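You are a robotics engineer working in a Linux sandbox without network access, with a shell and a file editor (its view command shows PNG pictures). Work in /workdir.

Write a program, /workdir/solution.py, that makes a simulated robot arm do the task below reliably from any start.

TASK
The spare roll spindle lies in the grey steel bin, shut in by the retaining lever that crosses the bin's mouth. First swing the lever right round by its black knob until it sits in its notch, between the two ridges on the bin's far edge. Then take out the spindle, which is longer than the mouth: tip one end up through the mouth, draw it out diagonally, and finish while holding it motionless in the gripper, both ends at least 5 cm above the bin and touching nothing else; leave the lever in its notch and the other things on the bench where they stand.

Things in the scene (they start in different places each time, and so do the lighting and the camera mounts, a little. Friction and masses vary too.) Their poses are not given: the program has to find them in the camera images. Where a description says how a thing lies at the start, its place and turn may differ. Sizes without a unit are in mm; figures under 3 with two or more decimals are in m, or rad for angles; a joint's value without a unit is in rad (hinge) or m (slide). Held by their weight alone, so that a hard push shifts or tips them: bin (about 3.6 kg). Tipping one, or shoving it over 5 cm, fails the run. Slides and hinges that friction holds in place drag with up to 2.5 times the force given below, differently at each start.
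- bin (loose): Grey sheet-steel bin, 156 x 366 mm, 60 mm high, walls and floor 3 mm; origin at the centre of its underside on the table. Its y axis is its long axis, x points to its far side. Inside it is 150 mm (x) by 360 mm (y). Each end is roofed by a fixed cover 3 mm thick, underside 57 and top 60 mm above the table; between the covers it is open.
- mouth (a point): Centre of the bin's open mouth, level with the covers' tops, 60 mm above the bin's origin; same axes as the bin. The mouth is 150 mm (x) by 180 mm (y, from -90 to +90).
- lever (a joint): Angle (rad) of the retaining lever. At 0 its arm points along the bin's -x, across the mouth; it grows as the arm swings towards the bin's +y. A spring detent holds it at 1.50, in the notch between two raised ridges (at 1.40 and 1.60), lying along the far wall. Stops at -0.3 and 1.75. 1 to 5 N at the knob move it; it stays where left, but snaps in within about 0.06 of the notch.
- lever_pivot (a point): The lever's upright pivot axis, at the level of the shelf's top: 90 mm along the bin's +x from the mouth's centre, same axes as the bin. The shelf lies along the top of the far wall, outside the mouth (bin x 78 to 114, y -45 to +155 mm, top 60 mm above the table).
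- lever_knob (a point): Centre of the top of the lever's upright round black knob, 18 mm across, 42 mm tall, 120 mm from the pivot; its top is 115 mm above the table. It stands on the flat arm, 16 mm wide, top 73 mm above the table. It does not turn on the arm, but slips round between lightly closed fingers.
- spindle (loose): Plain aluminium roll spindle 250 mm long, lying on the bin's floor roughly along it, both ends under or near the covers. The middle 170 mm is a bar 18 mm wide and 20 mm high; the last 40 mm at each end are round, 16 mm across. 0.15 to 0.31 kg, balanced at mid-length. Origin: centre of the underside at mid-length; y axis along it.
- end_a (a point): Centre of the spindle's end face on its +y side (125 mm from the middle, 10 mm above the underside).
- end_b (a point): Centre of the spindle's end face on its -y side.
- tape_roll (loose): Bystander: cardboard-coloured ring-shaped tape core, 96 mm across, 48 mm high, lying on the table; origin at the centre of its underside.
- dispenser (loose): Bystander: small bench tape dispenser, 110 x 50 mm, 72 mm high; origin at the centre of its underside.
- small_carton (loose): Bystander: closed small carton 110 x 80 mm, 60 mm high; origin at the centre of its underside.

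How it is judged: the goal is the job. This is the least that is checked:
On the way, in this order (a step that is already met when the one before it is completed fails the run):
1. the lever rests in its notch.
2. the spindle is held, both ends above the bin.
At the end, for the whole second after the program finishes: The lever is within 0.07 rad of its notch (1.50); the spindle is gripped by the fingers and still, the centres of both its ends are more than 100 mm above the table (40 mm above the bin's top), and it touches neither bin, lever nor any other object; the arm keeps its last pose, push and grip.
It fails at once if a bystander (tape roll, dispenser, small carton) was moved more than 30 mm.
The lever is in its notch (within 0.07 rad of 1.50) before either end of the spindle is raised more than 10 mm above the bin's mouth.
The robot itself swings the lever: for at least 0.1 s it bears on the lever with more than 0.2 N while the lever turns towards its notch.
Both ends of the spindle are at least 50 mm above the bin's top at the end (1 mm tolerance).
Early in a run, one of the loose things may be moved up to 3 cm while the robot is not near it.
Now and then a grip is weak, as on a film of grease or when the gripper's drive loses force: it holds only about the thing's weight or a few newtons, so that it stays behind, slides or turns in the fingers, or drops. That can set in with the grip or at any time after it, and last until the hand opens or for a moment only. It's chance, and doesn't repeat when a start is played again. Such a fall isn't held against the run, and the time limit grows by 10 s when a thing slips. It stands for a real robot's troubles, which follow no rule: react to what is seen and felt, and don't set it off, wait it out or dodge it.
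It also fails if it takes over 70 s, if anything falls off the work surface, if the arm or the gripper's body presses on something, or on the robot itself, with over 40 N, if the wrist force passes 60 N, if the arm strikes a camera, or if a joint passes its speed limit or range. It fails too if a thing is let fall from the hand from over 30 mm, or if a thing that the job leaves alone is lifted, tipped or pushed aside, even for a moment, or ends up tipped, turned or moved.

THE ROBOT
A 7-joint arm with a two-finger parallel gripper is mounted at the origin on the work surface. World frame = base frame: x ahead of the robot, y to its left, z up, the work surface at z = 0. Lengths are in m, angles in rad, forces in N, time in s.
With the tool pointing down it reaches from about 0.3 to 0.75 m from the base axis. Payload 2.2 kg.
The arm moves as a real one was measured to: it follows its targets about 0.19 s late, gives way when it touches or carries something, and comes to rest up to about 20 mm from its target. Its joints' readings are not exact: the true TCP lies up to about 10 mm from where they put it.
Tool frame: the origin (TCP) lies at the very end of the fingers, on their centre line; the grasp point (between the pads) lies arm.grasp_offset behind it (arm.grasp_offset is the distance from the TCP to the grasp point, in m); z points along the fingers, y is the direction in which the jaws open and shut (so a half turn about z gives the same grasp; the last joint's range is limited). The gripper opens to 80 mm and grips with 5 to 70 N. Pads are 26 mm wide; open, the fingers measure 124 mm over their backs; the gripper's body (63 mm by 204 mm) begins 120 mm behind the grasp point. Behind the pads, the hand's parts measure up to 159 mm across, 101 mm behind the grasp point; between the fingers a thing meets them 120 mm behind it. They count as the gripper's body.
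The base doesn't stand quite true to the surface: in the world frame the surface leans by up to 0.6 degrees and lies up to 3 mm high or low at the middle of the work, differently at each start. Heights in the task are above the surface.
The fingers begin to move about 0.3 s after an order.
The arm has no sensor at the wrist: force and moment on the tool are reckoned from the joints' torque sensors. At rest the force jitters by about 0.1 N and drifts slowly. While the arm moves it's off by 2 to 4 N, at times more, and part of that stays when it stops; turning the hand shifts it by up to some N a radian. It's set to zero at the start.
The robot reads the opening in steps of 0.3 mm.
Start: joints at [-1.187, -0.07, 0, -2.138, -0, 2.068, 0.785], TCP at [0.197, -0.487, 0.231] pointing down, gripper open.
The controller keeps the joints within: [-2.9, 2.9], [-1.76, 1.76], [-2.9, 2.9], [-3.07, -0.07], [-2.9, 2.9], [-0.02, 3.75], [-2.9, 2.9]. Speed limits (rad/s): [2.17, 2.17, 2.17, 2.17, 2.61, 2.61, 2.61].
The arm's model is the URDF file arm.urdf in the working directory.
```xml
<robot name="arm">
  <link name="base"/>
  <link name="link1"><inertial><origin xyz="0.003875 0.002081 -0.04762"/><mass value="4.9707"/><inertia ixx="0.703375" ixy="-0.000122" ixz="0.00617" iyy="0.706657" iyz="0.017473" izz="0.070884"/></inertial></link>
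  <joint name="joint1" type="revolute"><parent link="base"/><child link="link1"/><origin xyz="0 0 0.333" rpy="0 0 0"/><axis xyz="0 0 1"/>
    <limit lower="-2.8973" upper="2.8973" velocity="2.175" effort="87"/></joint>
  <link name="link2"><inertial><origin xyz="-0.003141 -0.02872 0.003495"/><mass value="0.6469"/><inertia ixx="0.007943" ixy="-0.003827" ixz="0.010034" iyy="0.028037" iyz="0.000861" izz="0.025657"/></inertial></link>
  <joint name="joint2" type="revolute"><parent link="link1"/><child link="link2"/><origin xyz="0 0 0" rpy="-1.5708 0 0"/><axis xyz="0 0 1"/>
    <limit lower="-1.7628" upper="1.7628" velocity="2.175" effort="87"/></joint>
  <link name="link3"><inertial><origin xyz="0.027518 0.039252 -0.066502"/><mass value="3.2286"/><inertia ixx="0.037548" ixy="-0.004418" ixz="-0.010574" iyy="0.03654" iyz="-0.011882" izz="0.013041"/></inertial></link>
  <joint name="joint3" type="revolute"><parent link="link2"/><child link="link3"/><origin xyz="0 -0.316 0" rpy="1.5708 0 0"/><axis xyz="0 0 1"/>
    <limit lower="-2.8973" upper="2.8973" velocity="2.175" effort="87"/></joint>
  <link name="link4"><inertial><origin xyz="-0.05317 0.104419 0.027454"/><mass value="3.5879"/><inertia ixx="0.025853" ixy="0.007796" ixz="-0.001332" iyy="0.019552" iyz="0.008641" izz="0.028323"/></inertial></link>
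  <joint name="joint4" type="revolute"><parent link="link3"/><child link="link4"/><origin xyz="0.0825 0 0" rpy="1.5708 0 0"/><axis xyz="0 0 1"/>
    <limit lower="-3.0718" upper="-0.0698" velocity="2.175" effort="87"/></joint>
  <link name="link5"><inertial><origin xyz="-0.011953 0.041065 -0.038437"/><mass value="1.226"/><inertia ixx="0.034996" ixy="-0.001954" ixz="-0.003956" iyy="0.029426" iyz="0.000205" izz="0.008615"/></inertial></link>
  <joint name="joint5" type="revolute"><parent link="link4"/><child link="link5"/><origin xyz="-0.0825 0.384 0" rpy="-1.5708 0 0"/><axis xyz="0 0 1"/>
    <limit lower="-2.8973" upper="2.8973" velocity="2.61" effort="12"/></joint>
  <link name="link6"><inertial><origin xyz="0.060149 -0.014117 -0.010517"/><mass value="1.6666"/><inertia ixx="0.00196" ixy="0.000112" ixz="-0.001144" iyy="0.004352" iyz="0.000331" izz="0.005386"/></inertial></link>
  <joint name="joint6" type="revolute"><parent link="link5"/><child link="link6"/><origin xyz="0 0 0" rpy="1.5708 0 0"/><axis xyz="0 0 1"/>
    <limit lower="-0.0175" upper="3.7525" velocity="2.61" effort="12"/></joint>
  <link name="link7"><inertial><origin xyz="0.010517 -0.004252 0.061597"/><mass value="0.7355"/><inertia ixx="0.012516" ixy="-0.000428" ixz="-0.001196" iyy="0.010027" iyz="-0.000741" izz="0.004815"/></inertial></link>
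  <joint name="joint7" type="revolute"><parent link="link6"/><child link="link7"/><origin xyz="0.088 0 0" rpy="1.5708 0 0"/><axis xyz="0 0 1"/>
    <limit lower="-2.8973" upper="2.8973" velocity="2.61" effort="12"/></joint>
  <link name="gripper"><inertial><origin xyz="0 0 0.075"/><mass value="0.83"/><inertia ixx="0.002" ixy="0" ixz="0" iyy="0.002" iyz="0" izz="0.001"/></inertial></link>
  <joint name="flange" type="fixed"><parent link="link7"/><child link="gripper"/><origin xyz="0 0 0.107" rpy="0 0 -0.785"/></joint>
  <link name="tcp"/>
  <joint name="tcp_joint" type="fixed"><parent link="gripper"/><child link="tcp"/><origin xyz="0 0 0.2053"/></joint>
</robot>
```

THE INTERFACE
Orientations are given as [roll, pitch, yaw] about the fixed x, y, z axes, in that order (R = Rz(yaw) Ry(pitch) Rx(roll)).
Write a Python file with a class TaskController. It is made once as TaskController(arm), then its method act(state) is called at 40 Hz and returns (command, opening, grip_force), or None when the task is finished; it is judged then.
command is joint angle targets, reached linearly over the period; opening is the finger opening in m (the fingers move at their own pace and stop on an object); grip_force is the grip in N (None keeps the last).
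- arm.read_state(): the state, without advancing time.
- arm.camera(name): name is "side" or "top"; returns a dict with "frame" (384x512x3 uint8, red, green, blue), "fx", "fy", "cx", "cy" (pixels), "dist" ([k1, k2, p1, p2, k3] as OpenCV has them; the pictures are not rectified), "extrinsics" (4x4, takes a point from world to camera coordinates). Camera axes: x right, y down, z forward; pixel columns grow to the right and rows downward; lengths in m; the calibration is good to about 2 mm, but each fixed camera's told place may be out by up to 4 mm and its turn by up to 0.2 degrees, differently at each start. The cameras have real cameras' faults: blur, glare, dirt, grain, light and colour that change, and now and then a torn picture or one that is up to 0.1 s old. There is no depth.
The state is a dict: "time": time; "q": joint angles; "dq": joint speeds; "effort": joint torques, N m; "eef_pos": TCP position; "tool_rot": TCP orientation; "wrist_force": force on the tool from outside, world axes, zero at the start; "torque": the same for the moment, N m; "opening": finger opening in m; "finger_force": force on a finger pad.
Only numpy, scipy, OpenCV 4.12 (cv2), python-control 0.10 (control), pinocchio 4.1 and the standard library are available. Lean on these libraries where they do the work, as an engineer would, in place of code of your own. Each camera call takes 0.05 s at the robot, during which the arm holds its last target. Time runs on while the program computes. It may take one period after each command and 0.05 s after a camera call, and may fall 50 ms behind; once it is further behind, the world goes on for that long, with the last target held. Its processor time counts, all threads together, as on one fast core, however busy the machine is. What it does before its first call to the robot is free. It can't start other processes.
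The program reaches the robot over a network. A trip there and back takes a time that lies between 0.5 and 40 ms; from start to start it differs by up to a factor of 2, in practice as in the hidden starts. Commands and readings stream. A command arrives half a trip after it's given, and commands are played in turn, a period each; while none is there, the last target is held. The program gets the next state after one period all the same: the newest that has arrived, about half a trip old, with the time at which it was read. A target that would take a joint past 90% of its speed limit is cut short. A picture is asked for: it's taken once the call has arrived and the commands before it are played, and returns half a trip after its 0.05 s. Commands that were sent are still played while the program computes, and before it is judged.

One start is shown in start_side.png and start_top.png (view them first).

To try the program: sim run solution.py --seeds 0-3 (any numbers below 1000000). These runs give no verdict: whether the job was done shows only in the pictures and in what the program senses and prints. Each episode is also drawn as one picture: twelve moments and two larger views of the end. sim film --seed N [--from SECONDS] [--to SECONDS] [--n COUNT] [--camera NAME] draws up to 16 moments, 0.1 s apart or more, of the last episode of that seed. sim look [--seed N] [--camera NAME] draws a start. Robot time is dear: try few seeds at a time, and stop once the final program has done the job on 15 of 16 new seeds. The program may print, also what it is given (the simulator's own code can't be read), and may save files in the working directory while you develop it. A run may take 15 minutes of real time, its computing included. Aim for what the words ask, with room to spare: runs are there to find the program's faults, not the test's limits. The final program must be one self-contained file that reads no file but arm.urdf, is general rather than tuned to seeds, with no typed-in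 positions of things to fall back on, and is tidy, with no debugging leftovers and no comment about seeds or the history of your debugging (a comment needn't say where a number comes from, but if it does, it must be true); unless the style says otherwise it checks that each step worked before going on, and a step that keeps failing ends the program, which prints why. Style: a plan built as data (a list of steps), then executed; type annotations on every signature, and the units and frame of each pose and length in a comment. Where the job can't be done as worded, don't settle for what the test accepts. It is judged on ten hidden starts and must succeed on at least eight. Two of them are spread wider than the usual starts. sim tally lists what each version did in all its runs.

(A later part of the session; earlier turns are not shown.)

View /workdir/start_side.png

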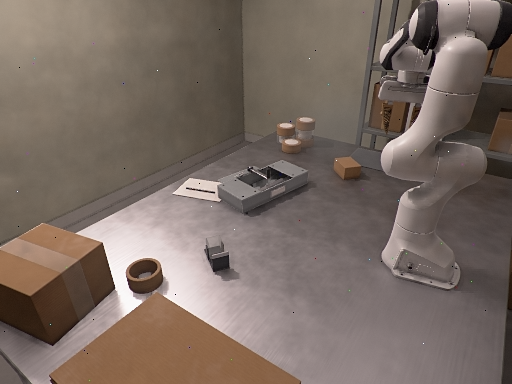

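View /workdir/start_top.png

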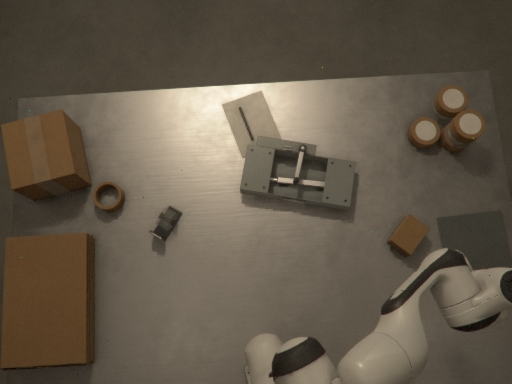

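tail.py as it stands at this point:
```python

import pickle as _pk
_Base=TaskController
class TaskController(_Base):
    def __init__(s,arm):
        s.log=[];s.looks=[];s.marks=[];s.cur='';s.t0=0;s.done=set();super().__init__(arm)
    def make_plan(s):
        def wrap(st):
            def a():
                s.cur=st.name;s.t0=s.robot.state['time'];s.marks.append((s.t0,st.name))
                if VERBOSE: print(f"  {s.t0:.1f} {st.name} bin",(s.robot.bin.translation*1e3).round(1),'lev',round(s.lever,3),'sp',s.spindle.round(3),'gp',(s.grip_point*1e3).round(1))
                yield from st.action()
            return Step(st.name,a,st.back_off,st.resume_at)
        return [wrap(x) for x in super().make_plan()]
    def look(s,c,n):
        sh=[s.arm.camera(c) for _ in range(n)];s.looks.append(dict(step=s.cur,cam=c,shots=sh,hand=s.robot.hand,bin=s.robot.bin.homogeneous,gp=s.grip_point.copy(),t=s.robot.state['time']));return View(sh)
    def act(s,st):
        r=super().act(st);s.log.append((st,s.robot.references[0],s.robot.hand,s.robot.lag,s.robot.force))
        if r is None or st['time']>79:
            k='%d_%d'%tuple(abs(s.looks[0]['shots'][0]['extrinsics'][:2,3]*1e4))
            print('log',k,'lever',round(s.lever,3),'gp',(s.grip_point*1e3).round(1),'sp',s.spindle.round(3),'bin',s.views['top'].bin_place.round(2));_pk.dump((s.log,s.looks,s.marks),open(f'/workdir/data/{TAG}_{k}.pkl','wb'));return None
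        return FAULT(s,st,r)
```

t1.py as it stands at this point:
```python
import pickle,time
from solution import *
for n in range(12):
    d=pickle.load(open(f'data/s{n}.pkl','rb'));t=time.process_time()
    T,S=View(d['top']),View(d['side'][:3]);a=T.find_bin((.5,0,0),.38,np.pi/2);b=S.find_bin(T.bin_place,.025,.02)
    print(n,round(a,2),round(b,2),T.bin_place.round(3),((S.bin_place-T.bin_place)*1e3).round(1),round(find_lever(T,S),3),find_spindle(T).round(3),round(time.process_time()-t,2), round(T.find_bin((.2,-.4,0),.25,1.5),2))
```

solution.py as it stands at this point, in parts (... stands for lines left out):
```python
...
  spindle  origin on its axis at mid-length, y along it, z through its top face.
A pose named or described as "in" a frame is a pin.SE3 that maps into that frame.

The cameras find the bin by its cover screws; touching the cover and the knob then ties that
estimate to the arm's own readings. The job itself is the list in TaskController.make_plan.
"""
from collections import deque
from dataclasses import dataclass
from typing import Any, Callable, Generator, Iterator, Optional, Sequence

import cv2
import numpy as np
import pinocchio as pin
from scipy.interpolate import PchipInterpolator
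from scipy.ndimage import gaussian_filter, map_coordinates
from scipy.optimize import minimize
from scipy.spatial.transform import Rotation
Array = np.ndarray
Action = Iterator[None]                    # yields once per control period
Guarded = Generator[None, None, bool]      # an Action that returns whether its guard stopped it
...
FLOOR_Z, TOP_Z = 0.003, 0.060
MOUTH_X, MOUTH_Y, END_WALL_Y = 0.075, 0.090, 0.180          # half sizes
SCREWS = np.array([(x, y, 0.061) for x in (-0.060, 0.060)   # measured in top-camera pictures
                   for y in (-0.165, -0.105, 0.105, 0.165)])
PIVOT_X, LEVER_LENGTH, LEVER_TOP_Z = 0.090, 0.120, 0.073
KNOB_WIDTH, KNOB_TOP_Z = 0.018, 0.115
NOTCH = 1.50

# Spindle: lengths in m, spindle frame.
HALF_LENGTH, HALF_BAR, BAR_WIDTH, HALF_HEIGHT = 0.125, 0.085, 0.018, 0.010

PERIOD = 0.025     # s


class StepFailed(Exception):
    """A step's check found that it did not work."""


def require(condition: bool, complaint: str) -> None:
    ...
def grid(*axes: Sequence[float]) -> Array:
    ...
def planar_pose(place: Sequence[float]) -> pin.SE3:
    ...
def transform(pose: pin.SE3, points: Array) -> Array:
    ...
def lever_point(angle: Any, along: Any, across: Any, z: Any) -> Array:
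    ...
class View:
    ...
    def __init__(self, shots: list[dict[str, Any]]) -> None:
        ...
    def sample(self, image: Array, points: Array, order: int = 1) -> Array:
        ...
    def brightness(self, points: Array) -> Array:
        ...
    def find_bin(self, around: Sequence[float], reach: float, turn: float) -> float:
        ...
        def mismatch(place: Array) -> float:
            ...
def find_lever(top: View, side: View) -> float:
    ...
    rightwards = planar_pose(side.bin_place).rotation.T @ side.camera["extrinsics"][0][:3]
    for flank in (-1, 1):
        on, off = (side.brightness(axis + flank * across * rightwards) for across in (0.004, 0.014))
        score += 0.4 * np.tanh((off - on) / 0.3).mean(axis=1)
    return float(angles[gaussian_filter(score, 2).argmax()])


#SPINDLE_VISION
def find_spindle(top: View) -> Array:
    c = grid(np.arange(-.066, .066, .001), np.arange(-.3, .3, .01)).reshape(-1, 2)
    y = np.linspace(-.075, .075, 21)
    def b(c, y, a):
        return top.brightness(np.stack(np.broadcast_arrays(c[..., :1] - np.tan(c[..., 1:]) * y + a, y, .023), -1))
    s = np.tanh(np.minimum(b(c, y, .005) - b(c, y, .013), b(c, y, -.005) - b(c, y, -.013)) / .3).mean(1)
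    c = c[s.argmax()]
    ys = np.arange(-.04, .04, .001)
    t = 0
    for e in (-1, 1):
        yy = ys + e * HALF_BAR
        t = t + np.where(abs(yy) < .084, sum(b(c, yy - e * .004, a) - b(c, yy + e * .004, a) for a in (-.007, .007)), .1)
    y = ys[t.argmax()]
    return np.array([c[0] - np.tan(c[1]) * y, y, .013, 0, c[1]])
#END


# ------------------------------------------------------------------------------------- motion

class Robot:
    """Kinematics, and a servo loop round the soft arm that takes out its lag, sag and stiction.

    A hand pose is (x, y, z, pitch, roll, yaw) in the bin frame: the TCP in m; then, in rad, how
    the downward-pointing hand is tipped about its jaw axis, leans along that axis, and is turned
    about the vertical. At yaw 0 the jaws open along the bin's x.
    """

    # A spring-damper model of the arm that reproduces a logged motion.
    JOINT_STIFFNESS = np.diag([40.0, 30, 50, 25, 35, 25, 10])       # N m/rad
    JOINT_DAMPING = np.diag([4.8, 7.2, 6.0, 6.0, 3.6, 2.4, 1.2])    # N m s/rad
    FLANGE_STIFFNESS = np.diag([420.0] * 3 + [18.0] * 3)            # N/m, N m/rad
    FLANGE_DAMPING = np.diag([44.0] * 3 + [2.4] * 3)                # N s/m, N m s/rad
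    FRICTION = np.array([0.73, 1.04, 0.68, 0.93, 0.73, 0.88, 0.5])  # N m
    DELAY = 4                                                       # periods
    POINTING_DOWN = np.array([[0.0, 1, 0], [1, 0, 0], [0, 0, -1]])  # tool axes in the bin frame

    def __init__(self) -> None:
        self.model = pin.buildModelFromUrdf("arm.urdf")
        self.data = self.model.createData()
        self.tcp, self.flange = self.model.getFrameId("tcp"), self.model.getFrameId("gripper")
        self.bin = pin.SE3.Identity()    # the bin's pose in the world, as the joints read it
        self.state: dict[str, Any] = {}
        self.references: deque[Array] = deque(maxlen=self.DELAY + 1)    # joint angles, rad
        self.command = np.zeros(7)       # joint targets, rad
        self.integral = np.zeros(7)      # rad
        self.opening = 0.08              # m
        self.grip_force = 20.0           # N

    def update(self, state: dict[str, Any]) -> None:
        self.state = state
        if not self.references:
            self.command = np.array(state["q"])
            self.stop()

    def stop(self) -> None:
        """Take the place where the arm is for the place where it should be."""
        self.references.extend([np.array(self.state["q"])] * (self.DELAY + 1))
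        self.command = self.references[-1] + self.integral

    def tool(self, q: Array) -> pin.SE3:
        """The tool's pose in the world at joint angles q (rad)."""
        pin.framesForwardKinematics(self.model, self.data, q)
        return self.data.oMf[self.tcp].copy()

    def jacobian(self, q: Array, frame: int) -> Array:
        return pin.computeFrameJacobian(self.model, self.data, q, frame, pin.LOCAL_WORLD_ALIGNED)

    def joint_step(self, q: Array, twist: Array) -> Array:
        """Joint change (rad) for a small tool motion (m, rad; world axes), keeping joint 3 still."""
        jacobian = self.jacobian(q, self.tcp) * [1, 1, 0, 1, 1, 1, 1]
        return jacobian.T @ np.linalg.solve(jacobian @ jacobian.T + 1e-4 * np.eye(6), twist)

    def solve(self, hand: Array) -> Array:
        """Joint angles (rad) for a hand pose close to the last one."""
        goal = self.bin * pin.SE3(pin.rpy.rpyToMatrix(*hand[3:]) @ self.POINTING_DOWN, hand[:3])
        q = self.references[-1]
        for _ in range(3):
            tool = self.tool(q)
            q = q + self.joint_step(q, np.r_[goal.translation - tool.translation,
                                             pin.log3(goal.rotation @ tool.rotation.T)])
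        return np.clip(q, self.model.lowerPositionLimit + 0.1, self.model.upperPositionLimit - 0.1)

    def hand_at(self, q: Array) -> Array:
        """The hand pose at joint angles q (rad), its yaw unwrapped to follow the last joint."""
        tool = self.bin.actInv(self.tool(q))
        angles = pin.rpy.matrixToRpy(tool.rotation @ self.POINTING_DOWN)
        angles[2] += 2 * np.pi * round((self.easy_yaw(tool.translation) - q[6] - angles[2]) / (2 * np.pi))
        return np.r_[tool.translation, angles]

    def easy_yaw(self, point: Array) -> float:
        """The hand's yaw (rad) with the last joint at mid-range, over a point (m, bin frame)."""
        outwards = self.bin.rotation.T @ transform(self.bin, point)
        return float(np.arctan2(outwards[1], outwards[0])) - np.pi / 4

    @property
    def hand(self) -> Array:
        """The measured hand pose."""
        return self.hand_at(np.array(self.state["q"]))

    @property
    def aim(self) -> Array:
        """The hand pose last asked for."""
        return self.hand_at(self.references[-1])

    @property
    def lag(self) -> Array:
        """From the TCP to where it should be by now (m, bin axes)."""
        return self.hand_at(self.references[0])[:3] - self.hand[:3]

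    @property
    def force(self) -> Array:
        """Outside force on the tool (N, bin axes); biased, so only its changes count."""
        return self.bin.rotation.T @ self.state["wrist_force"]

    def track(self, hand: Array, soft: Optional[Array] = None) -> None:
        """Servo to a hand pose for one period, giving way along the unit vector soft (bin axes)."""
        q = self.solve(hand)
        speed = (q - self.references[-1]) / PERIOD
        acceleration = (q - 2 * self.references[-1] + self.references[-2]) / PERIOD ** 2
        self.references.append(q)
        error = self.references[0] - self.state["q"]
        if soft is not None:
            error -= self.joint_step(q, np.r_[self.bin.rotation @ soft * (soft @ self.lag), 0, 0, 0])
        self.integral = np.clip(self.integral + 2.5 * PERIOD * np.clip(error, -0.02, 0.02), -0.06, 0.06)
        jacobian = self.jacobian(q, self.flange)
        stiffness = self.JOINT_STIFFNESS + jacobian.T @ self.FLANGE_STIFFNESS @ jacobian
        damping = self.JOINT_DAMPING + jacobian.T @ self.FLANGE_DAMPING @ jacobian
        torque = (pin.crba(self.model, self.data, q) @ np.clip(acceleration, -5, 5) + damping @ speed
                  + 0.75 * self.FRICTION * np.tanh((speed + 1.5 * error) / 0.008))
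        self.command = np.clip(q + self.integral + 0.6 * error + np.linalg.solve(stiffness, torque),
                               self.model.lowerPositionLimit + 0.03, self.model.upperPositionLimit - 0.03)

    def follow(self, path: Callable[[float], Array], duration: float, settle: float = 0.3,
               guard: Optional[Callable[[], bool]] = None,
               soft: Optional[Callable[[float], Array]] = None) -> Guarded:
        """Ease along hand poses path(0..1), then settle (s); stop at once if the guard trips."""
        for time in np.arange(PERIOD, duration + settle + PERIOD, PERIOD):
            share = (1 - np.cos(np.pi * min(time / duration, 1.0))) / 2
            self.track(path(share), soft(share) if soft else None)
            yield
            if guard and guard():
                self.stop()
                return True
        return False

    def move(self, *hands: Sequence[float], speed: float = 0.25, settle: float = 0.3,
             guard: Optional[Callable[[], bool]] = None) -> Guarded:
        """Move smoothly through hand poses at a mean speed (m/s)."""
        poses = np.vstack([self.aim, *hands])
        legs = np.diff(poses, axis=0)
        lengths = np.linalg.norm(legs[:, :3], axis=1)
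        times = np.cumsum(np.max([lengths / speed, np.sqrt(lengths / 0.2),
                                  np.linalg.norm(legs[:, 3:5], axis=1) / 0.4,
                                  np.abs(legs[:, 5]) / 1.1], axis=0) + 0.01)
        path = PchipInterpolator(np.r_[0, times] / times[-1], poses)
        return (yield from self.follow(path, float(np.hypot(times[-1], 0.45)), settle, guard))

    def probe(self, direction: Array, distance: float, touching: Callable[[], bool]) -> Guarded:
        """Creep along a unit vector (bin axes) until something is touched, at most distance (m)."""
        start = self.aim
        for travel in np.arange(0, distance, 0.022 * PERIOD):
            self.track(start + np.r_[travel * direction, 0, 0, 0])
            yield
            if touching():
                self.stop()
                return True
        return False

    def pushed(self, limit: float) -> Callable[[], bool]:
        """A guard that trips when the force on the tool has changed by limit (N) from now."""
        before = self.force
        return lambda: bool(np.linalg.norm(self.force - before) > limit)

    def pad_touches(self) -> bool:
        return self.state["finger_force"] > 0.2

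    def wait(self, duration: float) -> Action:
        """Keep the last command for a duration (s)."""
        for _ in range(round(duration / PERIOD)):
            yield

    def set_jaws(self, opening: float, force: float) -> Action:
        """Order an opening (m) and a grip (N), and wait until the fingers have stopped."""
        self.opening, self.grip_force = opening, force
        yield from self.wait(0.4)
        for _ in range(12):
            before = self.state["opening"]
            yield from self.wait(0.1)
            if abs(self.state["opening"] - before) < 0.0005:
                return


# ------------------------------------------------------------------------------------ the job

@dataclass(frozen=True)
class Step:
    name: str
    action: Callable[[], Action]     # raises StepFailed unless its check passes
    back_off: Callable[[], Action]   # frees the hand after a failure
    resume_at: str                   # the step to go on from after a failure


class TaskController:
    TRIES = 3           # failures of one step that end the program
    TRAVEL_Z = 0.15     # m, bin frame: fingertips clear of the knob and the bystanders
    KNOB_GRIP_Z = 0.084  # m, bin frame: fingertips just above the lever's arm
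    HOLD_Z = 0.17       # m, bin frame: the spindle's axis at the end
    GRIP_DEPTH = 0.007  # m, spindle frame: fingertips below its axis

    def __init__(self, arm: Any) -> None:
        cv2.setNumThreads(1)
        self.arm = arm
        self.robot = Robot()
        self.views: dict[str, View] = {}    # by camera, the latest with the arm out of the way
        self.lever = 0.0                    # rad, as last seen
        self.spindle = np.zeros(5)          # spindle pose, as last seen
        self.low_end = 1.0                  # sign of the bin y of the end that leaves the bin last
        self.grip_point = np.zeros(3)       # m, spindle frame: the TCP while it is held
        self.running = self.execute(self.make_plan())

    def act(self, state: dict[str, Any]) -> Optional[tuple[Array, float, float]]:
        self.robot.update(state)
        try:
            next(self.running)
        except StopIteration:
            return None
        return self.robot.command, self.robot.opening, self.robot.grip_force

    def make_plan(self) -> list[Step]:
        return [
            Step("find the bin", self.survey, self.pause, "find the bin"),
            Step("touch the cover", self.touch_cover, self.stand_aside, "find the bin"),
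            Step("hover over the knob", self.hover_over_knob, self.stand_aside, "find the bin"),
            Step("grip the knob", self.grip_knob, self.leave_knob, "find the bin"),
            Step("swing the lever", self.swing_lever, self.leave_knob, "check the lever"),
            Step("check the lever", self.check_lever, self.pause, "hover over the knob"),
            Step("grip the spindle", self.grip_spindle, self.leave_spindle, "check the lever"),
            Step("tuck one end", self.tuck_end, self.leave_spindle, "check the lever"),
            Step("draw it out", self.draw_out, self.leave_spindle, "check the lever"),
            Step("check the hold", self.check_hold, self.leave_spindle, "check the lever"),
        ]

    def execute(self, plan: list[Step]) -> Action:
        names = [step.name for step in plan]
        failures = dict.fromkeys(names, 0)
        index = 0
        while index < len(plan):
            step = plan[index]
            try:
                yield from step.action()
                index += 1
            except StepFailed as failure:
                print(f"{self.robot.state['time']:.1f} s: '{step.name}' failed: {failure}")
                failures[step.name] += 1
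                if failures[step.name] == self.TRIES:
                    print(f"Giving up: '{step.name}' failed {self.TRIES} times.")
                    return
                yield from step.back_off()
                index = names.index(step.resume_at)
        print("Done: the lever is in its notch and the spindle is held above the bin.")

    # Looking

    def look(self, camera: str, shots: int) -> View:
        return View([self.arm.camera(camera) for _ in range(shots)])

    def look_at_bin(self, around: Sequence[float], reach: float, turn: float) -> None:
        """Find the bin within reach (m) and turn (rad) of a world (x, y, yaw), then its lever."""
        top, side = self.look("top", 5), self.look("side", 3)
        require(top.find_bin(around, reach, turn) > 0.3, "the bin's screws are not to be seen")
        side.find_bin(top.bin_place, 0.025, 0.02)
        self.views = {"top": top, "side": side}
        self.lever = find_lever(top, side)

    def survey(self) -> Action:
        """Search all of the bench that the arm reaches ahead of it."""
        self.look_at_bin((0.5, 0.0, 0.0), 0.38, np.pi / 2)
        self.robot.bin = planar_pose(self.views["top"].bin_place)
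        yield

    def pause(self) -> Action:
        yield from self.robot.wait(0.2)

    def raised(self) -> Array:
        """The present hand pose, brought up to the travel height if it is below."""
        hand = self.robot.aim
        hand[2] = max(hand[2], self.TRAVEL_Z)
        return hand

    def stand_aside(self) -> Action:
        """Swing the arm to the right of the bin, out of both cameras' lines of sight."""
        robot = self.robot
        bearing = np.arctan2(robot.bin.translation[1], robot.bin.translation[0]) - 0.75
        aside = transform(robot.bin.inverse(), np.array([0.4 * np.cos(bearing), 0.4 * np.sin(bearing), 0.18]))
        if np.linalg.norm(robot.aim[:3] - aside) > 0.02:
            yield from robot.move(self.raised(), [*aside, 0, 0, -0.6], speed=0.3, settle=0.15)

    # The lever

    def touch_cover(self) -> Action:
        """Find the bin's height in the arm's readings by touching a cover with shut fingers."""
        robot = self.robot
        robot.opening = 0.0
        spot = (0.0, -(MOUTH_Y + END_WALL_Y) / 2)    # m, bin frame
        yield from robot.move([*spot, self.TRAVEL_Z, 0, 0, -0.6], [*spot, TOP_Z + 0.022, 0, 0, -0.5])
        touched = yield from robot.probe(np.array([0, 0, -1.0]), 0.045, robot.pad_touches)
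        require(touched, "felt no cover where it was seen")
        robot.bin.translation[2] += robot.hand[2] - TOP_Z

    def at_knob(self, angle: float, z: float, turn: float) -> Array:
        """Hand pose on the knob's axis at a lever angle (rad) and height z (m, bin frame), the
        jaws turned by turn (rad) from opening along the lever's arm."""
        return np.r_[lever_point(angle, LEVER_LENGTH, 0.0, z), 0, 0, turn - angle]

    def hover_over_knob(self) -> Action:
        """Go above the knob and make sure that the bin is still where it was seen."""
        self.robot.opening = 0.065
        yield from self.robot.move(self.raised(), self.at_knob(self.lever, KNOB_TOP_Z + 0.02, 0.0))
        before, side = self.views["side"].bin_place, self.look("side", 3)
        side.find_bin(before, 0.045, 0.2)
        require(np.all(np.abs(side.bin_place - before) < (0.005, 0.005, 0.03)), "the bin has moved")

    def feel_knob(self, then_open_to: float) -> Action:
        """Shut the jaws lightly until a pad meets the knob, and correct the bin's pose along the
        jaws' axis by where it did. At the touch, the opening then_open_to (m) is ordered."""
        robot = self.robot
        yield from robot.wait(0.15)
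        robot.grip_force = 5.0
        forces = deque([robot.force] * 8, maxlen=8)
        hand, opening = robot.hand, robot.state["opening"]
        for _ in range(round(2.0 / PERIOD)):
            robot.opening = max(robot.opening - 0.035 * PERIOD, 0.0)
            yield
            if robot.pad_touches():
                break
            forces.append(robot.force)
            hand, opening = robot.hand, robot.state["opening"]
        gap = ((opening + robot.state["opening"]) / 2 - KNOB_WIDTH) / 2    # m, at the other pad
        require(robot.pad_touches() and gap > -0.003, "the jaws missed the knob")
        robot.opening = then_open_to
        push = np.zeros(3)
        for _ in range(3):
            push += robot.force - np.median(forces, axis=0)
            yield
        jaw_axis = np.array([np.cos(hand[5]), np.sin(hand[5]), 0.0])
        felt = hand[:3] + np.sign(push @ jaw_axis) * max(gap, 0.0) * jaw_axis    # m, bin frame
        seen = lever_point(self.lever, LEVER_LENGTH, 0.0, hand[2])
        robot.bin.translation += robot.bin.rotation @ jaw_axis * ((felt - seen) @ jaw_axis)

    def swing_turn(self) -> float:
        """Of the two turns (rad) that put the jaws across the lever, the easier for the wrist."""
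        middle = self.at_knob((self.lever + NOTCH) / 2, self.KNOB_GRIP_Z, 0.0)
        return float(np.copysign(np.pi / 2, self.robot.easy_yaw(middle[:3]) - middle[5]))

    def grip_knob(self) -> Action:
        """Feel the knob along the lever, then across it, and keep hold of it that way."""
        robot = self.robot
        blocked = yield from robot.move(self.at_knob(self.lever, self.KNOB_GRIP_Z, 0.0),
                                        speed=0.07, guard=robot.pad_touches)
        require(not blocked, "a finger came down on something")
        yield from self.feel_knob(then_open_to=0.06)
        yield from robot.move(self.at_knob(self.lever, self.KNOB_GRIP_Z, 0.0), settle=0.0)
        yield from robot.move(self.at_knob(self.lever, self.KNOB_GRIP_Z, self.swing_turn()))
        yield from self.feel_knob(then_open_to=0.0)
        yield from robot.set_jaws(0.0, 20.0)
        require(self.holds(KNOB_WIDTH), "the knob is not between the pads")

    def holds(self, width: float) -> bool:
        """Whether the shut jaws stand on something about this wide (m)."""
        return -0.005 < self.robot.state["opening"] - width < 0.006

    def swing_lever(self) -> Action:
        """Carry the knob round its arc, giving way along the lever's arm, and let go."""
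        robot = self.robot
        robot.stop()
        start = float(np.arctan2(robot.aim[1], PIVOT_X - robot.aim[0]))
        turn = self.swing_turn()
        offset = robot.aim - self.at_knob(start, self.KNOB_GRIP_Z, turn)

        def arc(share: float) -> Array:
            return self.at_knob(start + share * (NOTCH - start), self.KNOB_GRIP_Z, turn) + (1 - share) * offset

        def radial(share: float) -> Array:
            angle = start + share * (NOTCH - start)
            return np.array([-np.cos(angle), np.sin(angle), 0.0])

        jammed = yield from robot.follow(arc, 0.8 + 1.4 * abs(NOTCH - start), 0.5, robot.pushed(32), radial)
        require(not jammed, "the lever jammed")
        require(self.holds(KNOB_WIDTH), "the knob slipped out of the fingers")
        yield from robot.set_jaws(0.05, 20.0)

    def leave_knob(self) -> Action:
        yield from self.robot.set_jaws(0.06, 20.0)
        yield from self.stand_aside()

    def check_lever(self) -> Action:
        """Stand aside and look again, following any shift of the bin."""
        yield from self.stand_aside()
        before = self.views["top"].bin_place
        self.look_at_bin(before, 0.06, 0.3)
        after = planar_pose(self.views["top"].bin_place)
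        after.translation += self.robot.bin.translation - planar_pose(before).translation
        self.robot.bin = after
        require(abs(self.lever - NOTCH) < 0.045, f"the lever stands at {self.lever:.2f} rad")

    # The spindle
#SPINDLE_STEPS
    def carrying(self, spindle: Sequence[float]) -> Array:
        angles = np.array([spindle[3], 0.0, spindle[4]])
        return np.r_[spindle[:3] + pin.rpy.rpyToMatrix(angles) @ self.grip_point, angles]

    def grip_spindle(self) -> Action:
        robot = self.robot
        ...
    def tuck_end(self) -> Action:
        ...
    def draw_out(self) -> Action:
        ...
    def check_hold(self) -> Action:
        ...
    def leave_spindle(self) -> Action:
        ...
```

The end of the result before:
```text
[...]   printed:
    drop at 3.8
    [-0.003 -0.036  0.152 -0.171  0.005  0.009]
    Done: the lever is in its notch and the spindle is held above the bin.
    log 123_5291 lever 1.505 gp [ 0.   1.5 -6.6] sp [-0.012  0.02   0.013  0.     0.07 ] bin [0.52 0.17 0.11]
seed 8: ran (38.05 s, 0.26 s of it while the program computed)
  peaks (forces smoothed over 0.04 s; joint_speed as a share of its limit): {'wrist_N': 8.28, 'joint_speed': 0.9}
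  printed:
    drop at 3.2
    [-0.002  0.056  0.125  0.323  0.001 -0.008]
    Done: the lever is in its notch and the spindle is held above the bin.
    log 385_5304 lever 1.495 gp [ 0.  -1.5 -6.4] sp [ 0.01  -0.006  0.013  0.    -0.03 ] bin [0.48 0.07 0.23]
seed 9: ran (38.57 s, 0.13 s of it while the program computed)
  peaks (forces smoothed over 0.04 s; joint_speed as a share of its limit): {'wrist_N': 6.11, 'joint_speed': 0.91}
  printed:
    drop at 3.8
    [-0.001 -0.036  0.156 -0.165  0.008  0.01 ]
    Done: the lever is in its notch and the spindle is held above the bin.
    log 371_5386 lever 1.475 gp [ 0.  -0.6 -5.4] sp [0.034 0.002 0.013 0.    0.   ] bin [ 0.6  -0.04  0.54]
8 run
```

```bash
cd /workdir; cat > v1.py <<'E'
import pickle,glob,sys
from solution import *
def crop(l,z=.08):
    c=l['shots'][0];p=c['extrinsics']@l['bin']@[0,0,z,1];x,y=int(c['fx']*p[0]/p[2]+c['cx']),int(c['fy']*p[1]/p[2]+c['cy'])
    im=np.median([f['frame'] for f in l['shots']],0)[y-45:y+45,x-60:x+60,::-1]
    return cv2.resize(cv2.normalize(im,None,0,255,cv2.NORM_MINMAX).astype(np.uint8),None,fx=4,fy=4,interpolation=cv2.INTER_CUBIC)
if __name__=='__main__':
  o=[]
  for f in sorted(glob.glob('data/d_*')):
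    L,K,M=pickle.load(open(f,'rb'));o.append(np.hstack([crop(K[-3],.12),crop(K[-2])]))
    dq=np.abs([l[0]['dq'] for l in L])/([2.17]*4+[2.61]*3);i,j=np.unravel_index(dq.argmax(),dq.shape);print(f,dq.max().round(2),j,L[i][0]['time'],[(round(a,1),b) for a,b in M if a<L[i][0]['time']][-1],np.round([f(l[0]['q'][6] for l in L) for f in (min,max)],2))
  cv2.imwrite('pics/b.png',np.vstack([np.hstack(o[i:i+2]) for i in range(0,8,2)]))
E
python v1.py
```

View /workdir/pics/b.png

```text
data/d_123_5291.pkl 0.63 6 10.9667 (6.8, 'grip the knob') [-1.84  0.79]
data/d_242_5127.pkl 0.63 6 10.7417 (6.4, 'grip the knob') [-1.88  0.79]
data/d_371_5386.pkl 0.89 6 21.4333 (18.6, 'check the lever') [-1.64  1.9 ]
data/d_385_5304.pkl 0.9 6 21.3583 (18.5, 'check the lever') [-1.42  2.42]
data/d_45_5382.pkl 0.63 6 10.3917 (6.1, 'grip the knob') [-1.95  0.79]
data/d_487_5330.pkl 0.63 6 10.7333 (6.2, 'grip the knob') [-1.88  0.79]
data/d_547_5205.pkl 0.9 6 21.3167 (18.5, 'check the lever') [-1.39  2.43]
data/d_96_5343.pkl 0.64 3 19.525 (17.9, 'check the lever') [-1.6   0.79]
```

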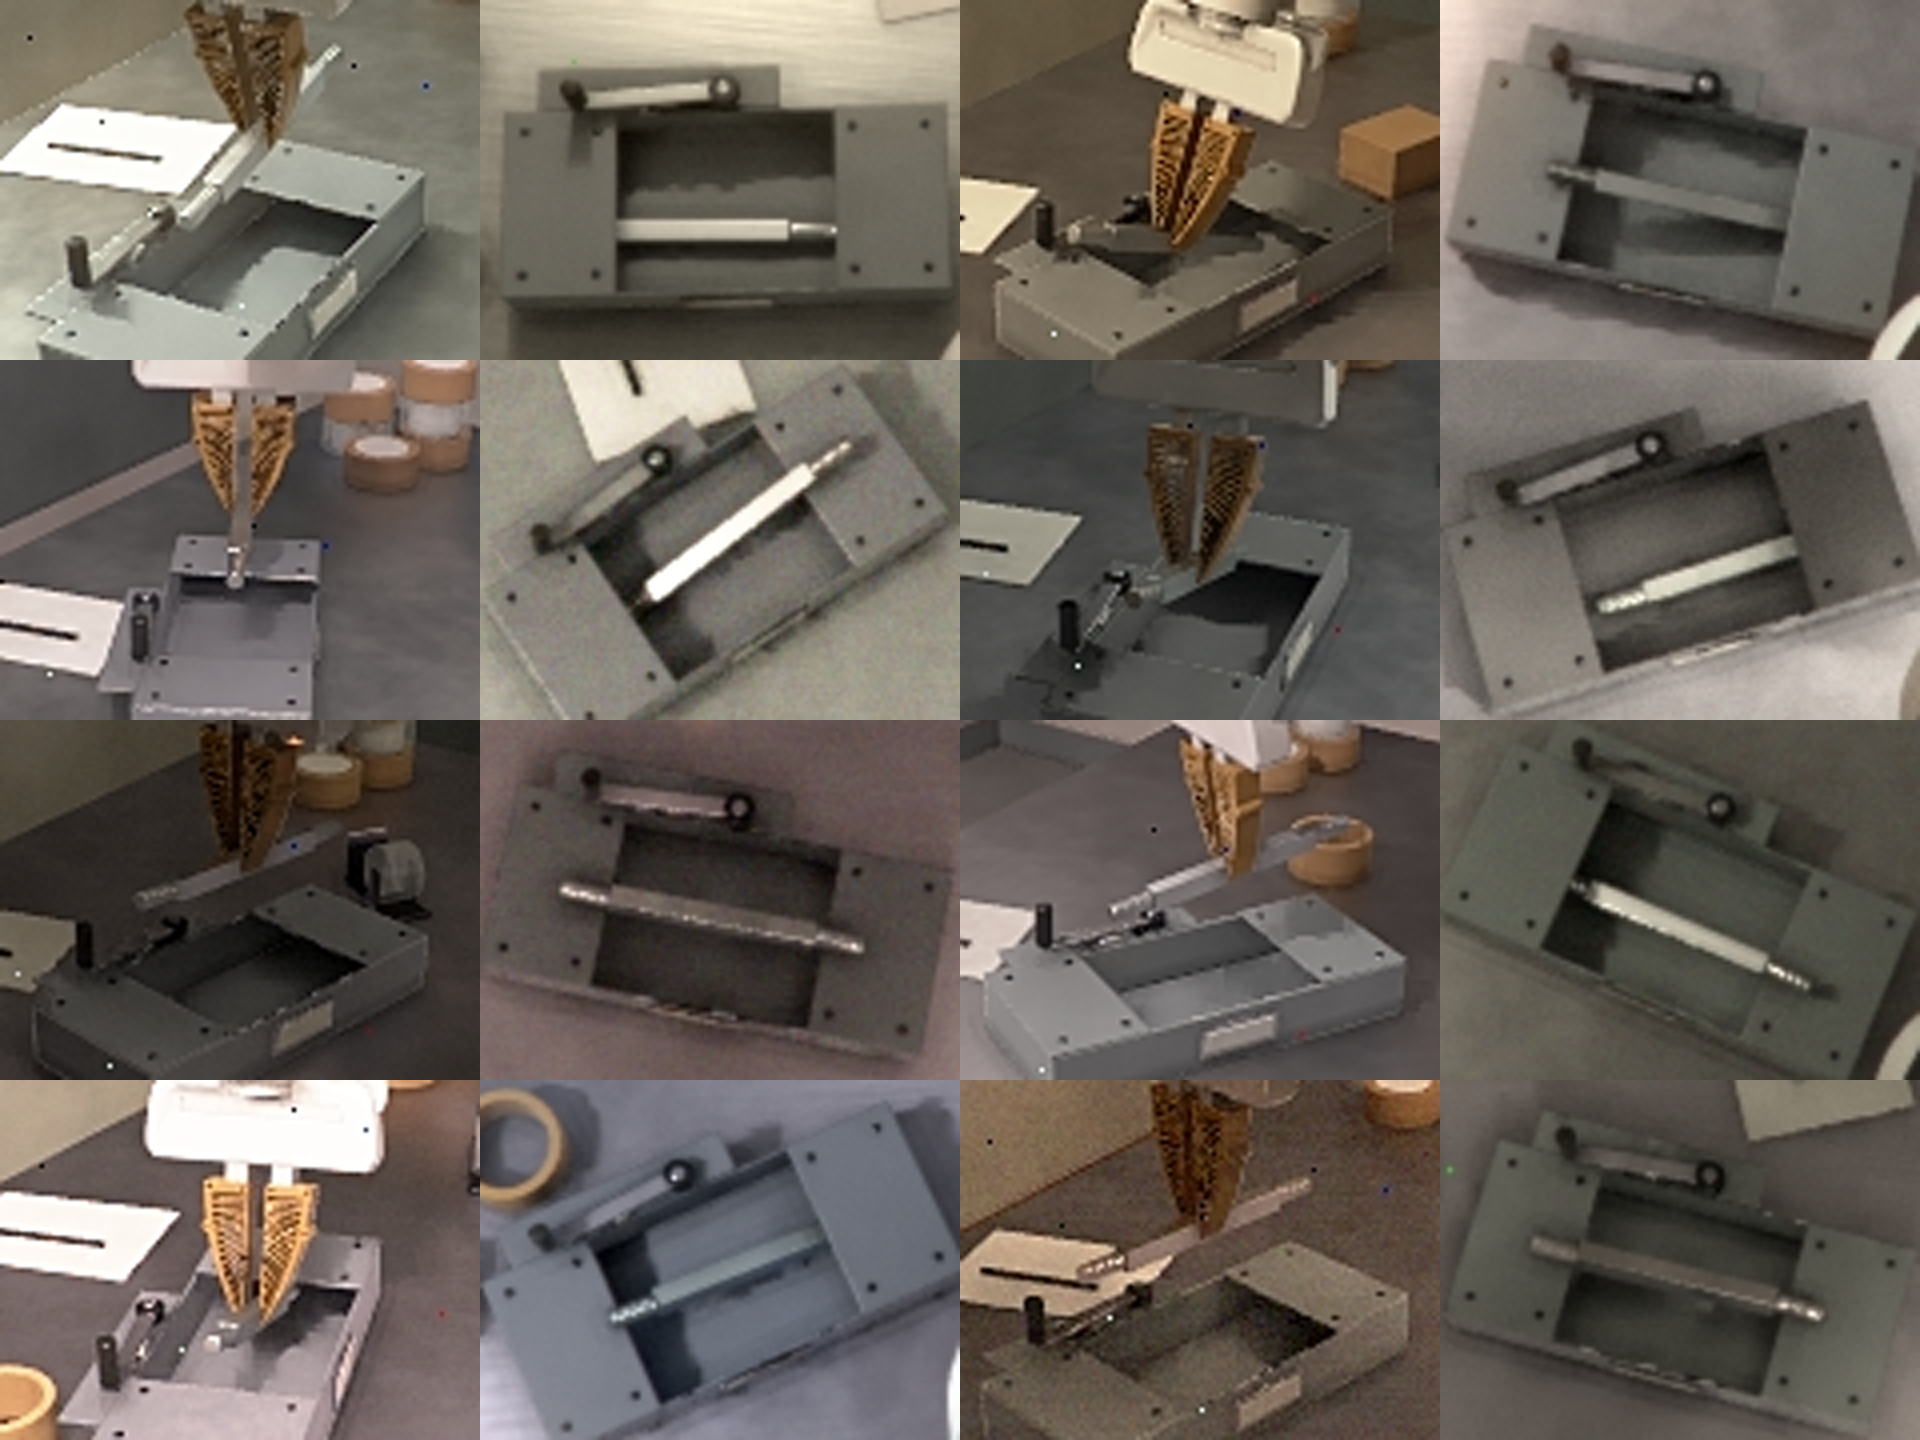

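```bash
cd /workdir; python - <<'E'
import re
s=open('solution.py').read()
def R(a,b):
    global s
    assert s.count(a)==1,a
    s=s.replace(a,b)
def B(tag,b):
    global s
    i=s.index(tag);j=s.index('#END\n',i)+5;s=s[:i]+b+s[j:]
B('#SPINDLE_VISION','''@dataclass(frozen=True)
class Spindle:
    """A pose of the spindle in the bin frame."""
    x: float        # m, of its centre
    y: float        # m
    z: float        # m
    pitch: float    # rad, positive with its +y end raised
    yaw: float      # rad


def beside_line(top: View, line: Array, y: Array, across: Any, z: Any) -> Array:
    """Log brightness at y and z, across from a line (x at y = 0, yaw); m and rad, bin frame."""
    x = line[..., :1] - np.tan(line[..., 1:]) * y + across
    return top.brightness(np.stack(np.broadcast_arrays(x, y, z), axis=-1))


def find_bar_line(top: View, z: float, slope: float = 0.0) -> Array:
    """The line (x m at y = 0, yaw rad; bin frame) of the bright bar that crosses the mouth,
    taking its top face to lie at the height z + slope * y (m)."""
    y = np.linspace(-0.075, 0.075, 21)

    def best(lines: Array) -> tuple[Array, float]:
        lines = lines.reshape(-1, 2)
        left, right = (beside_line(top, lines, y, flank * 0.005, z + slope * y)
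                       - beside_line(top, lines, y, flank * 0.014, z + slope * y) for flank in (-1, 1))
        score = np.tanh((np.minimum(left, right) + 0.1 * (left + right)) / 0.3).mean(axis=1)
        return lines[score.argmax()], float(score.max())

    line, _ = best(grid(np.arange(-0.07, 0.07, 0.002), np.arange(-0.5, 0.5, 0.025)))
    line, contrast = best(line + grid(np.linspace(-0.002, 0.002, 9), np.linspace(-0.025, 0.025, 11)))
    require(contrast > 0.12, "the spindle is not to be seen in or on the bin")
    return line


def find_overhang(top: View, bare: View, line: Array, end: int) -> float:
    """How far (m) the spindle lies over the cover at the bin's +y or -y end (1 or -1), going by
    the gleam along its line that a view of the bare covers does not have."""
    reach = np.arange(0.004, 0.088, 0.002)

    def gleam(view: View) -> Array:
        strip = beside_line(view, line, end * (MOUTH_Y + reach), np.linspace(-0.014, 0.014, 15)[:, None],
                            TOP_Z + HALF_HEIGHT)
        strip = gaussian_filter(strip, (0.7, 1.0))
        return strip[4:11].max(axis=0) - np.maximum(strip[:4].mean(axis=0), strip[-4:].mean(axis=0))

    evidence = np.cumsum(np.tanh((gleam(top) - np.maximum(gleam(bare), 0) - 0.06) / 0.06))
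    return float(reach[evidence.argmax()]) if evidence.max() > 1.5 else 0.0


def find_middle(top: View, line: Array) -> float:
    """The bin y (m) of the centre of a spindle on the floor, from where its bar narrows."""
    z = FLOOR_Z + 2 * HALF_HEIGHT
    middles = np.arange(HALF_LENGTH - END_WALL_Y, END_WALL_Y - HALF_LENGTH + 0.0005, 0.001)

    def flanks(y: Array, across: float) -> Array:
        return beside_line(top, line, y, across, z) + beside_line(top, line, y, -across, z)

    def bar_contrast(y: Array) -> Array:
        return flanks(y, 0.007) - flanks(y, 0.014)

    score = np.zeros_like(middles)
    for end in (-1, 1):
        shoulder = middles + end * HALF_BAR
        inside, outside = shoulder - end * 0.004, shoulder + end * 0.004
        step = flanks(inside, 0.007) - flanks(outside, 0.007) + bar_contrast(inside) - bar_contrast(outside)
        score += np.where(np.abs(shoulder) < MOUTH_Y - 0.006, step, 0.2)
    return float(middles[score.argmax()])


def find_spindle(top: View, bare: View) -> Spindle:
    """The spindle on the bin's floor or, after a fall, leaning on one cover or lying on both."""
    line = find_bar_line(top, TOP_Z + HALF_HEIGHT)
    over_b, over_a = (find_overhang(top, bare, line, end) for end in (-1, 1))
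    if over_a and over_b:
        y, z, pitch = (over_a - over_b) / 2, TOP_Z + END_RADIUS, 0.0
    elif over_a or over_b:
        overhang, high_end = over_a + over_b, np.sign(over_a - over_b)
        slant = np.arcsin((TOP_Z - FLOOR_Z) / (2 * HALF_LENGTH - overhang))
        y = high_end * (MOUTH_Y + overhang - HALF_LENGTH * np.cos(slant))
        z, pitch = FLOOR_Z + END_RADIUS + HALF_LENGTH * np.sin(slant), high_end * slant
    else:
        z, pitch = FLOOR_Z + HALF_HEIGHT, 0.0
        y = find_middle(top, find_bar_line(top, z + HALF_HEIGHT))
    x, yaw = find_bar_line(top, z + HALF_HEIGHT - np.tan(pitch) * y, np.tan(pitch))
    return Spindle(x - np.tan(yaw) * y, y, z, pitch, yaw)
''')
R("HALF_HEIGHT = 0.125, 0.085, 0.018, 0.010","HALF_HEIGHT, END_RADIUS = 0.125, 0.085, 0.018, 0.010, 0.008")
B('#SPINDLE_STEPS','''
    def carrying(self, spindle: Spindle) -> Array:
        """The hand pose that puts the held spindle at a pose."""
        angles = np.array([spindle.pitch, 0.0, spindle.yaw])
        centre = np.array([spindle.x, spindle.y, spindle.z])
        return np.r_[centre + pin.rpy.rpyToMatrix(angles) @ self.grip_point, angles]

    def grip_is_firm(self) -> bool:
        """Whether the jaws still stand on the bar, and still press on it."""
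        state = self.robot.state
        return self.holds(BAR_WIDTH) and state["finger_force"] > self.SPINDLE_GRIP / 2

    def grip_spindle(self) -> Action:
        """Grip the bar at mid-length, leaning the hand away from a wall that is in a finger's way."""
        robot = self.robot
        self.spindle = find_spindle(self.views["top"], self.views["bare"])
        self.grip_point = np.array([0.0, 0.0, -self.GRIP_DEPTH])
        grasp = self.carrying(self.spindle)
        if self.spindle.z < TOP_Z / 2:
            overlap = abs(grasp[0]) + self.SPINDLE_OPENING / 2 + FINGER_THICKNESS + 0.006 - MOUTH_X
            grasp[4] = -np.sign(grasp[0]) * np.clip(overlap / (TOP_Z - grasp[2]), 0.0, 0.33)
        up = np.r_[pin.rpy.rpyToMatrix(grasp[3:])[:, 2], 0, 0, 0]
        robot.opening = self.SPINDLE_OPENING
        yield from robot.move(grasp + (self.TRAVEL_Z - grasp[2]) * up, grasp + 0.065 * up, settle=0.1)
        yield from robot.move(grasp, speed=0.055, guard=robot.pad_touches)
        require((robot.hand - grasp) @ up < 0.007, "a finger came down on something")
        yield from robot.set_jaws(0.0, self.SPINDLE_GRIP)
        robot.stop()
        require(self.grip_is_firm(), "the jaws have no firm hold of the bar")
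        self.grip_point[2] += (robot.hand - grasp) @ up

    def tuck_end(self) -> Action:
        """Slide a spindle on the floor to the nearer end wall, which brings its other end into the mouth."""
        if self.spindle.z > TOP_Z / 2:
            return
        robot = self.robot
        end = np.copysign(1.0, self.spindle.y)
        z = FLOOR_Z + HALF_HEIGHT + 0.008    # m, bin frame: carried just clear of the floor
        caught = yield from robot.move(robot.aim + [0, 0, 0.005, 0, 0, 0],
                                       self.carrying(Spindle(0.0, end * 0.03, z, 0.0, 0.0)),
                                       speed=0.045, guard=robot.obstructed(8.0, 0.006))
        require(not caught, "the spindle caught on the bin")
        wards = np.array([0.0, end, 0.0])
        room = MOUTH_Y - PAD_WIDTH / 2 - 0.004 - abs(robot.aim[1])    # m, until a finger nears the cover
        at_wall = yield from robot.probe(wards, room, robot.resisted(wards))
        require(self.grip_is_firm(), "the grip gave way")
        require(at_wall, "felt no end wall: the spindle slid in the fingers or was gripped off centre")
        self.grip_point[1] = robot.hand[1] - end * (END_WALL_Y - HALF_LENGTH)
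        self.spindle = Spindle(0.0, end * (END_WALL_Y - HALF_LENGTH - 0.009), z, 0.0, 0.0)
        yield from robot.move(self.carrying(self.spindle), speed=0.05, settle=0.1)

    def way_out(self) -> list[Spindle]:
        """Poses that tip the free end up through the mouth and draw the low end out after it."""
        now = self.spindle
        if now.z < TOP_Z / 2:
            end = np.sign(now.y)
            # The low end's distance from the bin's middle and its height (m), and the slant (rad).
            low_end = [(0.169, 0.018, 0.245), (0.125, 0.020, 0.35), (0.070, 0.035, 0.38), (0.065, 0.100, 0.30)]
            return [Spindle(0.0, end * (y - HALF_LENGTH * np.cos(slant)), z + HALF_LENGTH * np.sin(slant),
                            -end * slant, 0.0) for y, z, slant in low_end]
        if now.pitch:
            y = np.sign(now.pitch) * 0.075    # m, bin frame: leaves the low end well inside the mouth
            drawn = Spindle(0.0, y, now.z + 0.012 + (y - now.y) * np.tan(now.pitch), now.pitch, 0.0)
            return [replace(now, z=now.z + 0.008), drawn, replace(drawn, z=drawn.z + 0.06)]
        return [replace(now, z=now.z + 0.07)]

    def draw_out(self) -> Action:
        """Bring the spindle out diagonally and level it above the bin."""
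        robot = self.robot
        way = self.way_out() + [Spindle(0.0, 0.0, self.LEVEL_Z, 0.0, 0.0)]
        obstructed = robot.obstructed(7.0, 0.005)
        stopped = yield from robot.move(*map(self.carrying, way), speed=0.065, settle=0.0,
                                        guard=lambda: obstructed() or not self.grip_is_firm())
        require(self.grip_is_firm(), "the grip gave way")
        require(not stopped, "the spindle caught on the bin")

    def hold_up(self) -> Action:
        """Raise the spindle so far that its ends clear the bin however it may have turned or slid
        in the fingers, and come to rest."""
        robot = self.robot
        yield from robot.move([0, 0, self.HOLD_Z, 0, 0, 0], speed=0.12, guard=lambda: not self.grip_is_firm())
        require(self.grip_is_firm(), "the grip gave way")
        yield from robot.wait(0.3)
        require(self.grip_is_firm(), "the grip gave way")
        require(robot.hand[2] > self.HOLD_Z - 0.01, "the hand did not reach its height")

    def leave_spindle(self) -> Action:
        """Set the spindle down if it is still between the jaws, open them and draw them back."""
        robot = self.robot
        if robot.state["opening"] > 0.005 and robot.opening == 0.0:
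            down = np.array([0.0, 0.0, -1.0])
            lowered = robot.aim
            if lowered[2] < TOP_Z - 0.012 and not self.spindle.pitch:
                lowered[3] = 0.0    # the raised end is not over a cover yet, so it can lie flat again
            lowered[2] = FLOOR_Z + 0.004
            yield from robot.wait(0.1)
            resisted = robot.resisted(down)
            yield from robot.move(lowered, speed=0.045,
                                  guard=lambda: resisted() or robot.state["opening"] < 0.005)
        yield from robot.set_jaws(self.SPINDLE_OPENING, 20.0)
        yield from self.stand_aside()
''')
R("import dataclass","import dataclass, replace")
R("PERIOD = 0.025     # s","""# Fingers: lengths in m, tool frame. The thickness is at the bin's rim, with the tips on its floor.
PAD_WIDTH, FINGER_THICKNESS = 0.026, 0.028

PERIOD = 0.025    # s""")
i=s.index("    TRIES = 3");j=s.index("    def __init__(self, arm")
s=s[:i]+'''    TRIES = 3                  # failures of one step that end the program
    TRAVEL_Z = 0.15            # m, bin frame: fingertips clear of the knob and the bystanders
    KNOB_GRIP_Z = 0.084        # m, bin frame: fingertips just above the lever's arm
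    LEVEL_Z = 0.18             # m, bin frame: the spindle's axis once it is out and level
    HOLD_Z = 0.345             # m, bin frame: fingertips at the end
    GRIP_DEPTH = 0.007         # m, spindle frame: fingertips below its axis
    SPINDLE_OPENING = 0.036    # m, between the jaws on the way down to the bar
    SPINDLE_GRIP = 50.0        # N

'''+s[j:]
i=s.index("        self.views: dict");j=s.index("        self.running =")
s=s[:i]+'''        self.views: dict[str, View] = {}    # the latest "top" and "side"; "bare" is the survey's top
        self.lever = 0.0                    # rad, as last seen
        self.spindle: Spindle               # where it was gripped, or tucked to
        self.grip_point = np.zeros(3)       # m, spindle frame: the TCP while it is held
'''+s[j:]
R('self.views = {"top": top, "side": side}','self.views.update(top=top, side=side)')
R('''        self.robot.bin = planar_pose(self.views["top"].bin_place)
''','''        self.views["bare"] = self.views["top"]
        self.robot.bin = planar_pose(self.views["top"].bin_place)
''')
R('"check the hold", self.check_hold','"hold it up", self.hold_up')
R("> 0.3, \"the bin's","> 0.42, \"the bin's")
R('''        return (yield from self.follow(path, float(np.hypot(times[-1], 0.45)), settle, guard))
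''','''        turning_time = np.abs(path(np.linspace(0, 1, 50), 1)[:, 5]).max() * np.pi / 2 / self.TURN_RATE
        return (yield from self.follow(path, max(np.hypot(times[-1], 0.45), turning_time), settle, guard))
''')
R('''    POINTING_DOWN =''','''    TURN_RATE = 1.6                                                 # rad/s, the hand's fastest yaw
    POINTING_DOWN =''')
R('''    def pushed(self, limit: float) -> Callable[[], bool]:
        """A guard that trips when the force on the tool has changed by limit (N) from now."""
        before = self.force
        return lambda: bool(np.linalg.norm(self.force - before) > limit)
''','''    def obstructed(self, force: float, lag: float) -> Callable[[], bool]:
        """A guard: the force on the tool has changed from now by force (N), and it lags by lag (m)."""
        before = self.force
        return lambda: bool(np.linalg.norm(self.force - before) > force and np.linalg.norm(self.lag) > lag)

    def resisted(self, direction: Array) -> Callable[[], bool]:
        """A guard: something lightly bars the tool's way along a unit vector (bin axes)."""
        before = self.force
        return lambda: bool((before - self.force) @ direction > 3.0 and self.lag @ direction > 0.003)
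''')
R("0.5, robot.pushed(32), radial)","settle=0.5,\n                                         guard=robot.obstructed(20.0, 0.010), soft=radial)")
open('solution.py','w').write(s)
t=open('tail.py').read().replace("s.spindle.round(3)","np.round(list(vars(s.spindle).values()),3) if hasattr(s,'spindle') else None")
open('tail.py','w').write(t)
E
cat > t2.py <<'E'
import pickle,glob,sys
src=open('solution.py').read().replace("    return float(reach[ev","    DBG.append(round(float(evidence.max()),1))\n    return float(reach[ev").replace("    require(contrast >","    DBG.append(round(contrast,2))\n    require(contrast >")
DBG=[];exec(src)
def sp(T,B):
    DBG.clear();r=np.round(list(vars(find_spindle(T,B)).values()),3);return f'{r} {DBG[:3]}'
for n in range(12):
    d=pickle.load(open(f'data/s{n}.pkl','rb'))
for f in sorted(glob.glob('data/[ad]_*')):
    L,K,M=pickle.load(open(f,'rb'));V=[View(k['shots']) for k in K if k['cam']=='top' and len(k['shots'])==5]
    q=[round(v.find_bin((.5,0,0),.25,1),2) for v in V]
    print(f,min(q),*[sp(v,V[0]) for v in V[1:]])
    t0=M[8][0];S=[l for l in L if l[0]['time']>t0+.65 and l[0]['finger_force']>30]
    print('    draw lag',max(np.linalg.norm(l[3]) for l in S[:-30]).round(4),'dF',max(np.linalg.norm(l[4]-S[0][4]) for l in S[:-30]).round(1),np.round([min(l[0]['finger_force'] for l in S[:-30]),S[0][0]['opening']],4))
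E
python t2.py
```

```text
data/a_196_5317.pkl 0.67 [0.007 0.022 0.013 0.    0.045] [0.89, -0.7, -0.7]
    draw lag 0.0034 dF 3.5 [4.9837e+01 1.5700e-02]
data/a_422_5297.pkl 0.7 [-0.013 -0.004  0.013  0.    -0.03 ] [0.98, -0.7, -0.8]
    draw lag 0.0026 dF 4.9 [4.988e+01 1.570e-02]
data/d_123_5291.pkl 0.72 [-0.014  0.02   0.013  0.     0.08 ] [0.98, -0.7, -0.8] [-0.016  0.037  0.013  0.    -0.035] [0.98, -0.4, -0.7]
    draw lag 0.0032 dF 2.8 [4.98834e+01 1.57000e-02]
data/d_242_5127.pkl 0.72 [-0.022  0.001  0.013  0.    -0.08 ] [0.96, -0.7, -0.7] [-0.004 -0.019  0.041  0.242  0.015] [0.66, -0.8, 2.2]
    draw lag 0.002 dF 2.7 [4.98591e+01 1.57000e-02]
data/d_371_5386.pkl 0.73 [0.033 0.002 0.013 0.    0.005] [0.89, -0.6, -0.9] [ 0.007 -0.022  0.047 -0.292  0.03 ] [0.98, 24.9, -0.8]
    draw lag 0.0031 dF 2.9 [4.79766e+01 1.62000e-02]
data/d_385_5304.pkl 0.74 [ 0.01  -0.006  0.013  0.    -0.035] [0.99, -0.8, -0.8] [-0.018 -0.048  0.013  0.     0.   ] [0.94, -0.8, -0.8]
    draw lag 0.0015 dF 2.6 [4.98927e+01 1.57000e-02]
data/d_45_5382.pkl 0.73 [ 0.013  0.009  0.013  0.    -0.04 ] [0.98, -0.6, -0.9] [-0.003  0.004  0.068  0.     0.01 ] [0.91, 15.1, 19.6]
    draw lag 0.0028 dF 4.2 [4.99279e+01 1.57000e-02]
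data/d_487_5330.pkl 0.73 [-0.013  0.008  0.013  0.    -0.04 ] [0.87, -0.8, -0.8] [-0.013 -0.003  0.044 -0.267 -0.04 ] [0.99, 15.7, -0.7]
    draw lag 0.0033 dF 2.5 [4.99217e+01 1.57000e-02]
data/d_547_5205.pkl 0.73 [-0.024 -0.005  0.013  0.    -0.11 ] [0.94, -0.8, -0.8] [ 0.002 -0.023  0.04   0.238  0.005] [0.67, -0.8, 2.6]
    draw lag 0.0017 dF 4.1 [4.98291e+01 1.57000e-02]
data/d_96_5343.pkl 0.74 [-0.003 -0.007  0.013  0.    -0.08 ] [0.96, -0.7, -0.8] [-0.001  0.003  0.068  0.     0.025] [0.76, 15.0, 17.7]
    draw lag 0.0032 dF 3.5 [4.98537e+01 1.57000e-02]
```

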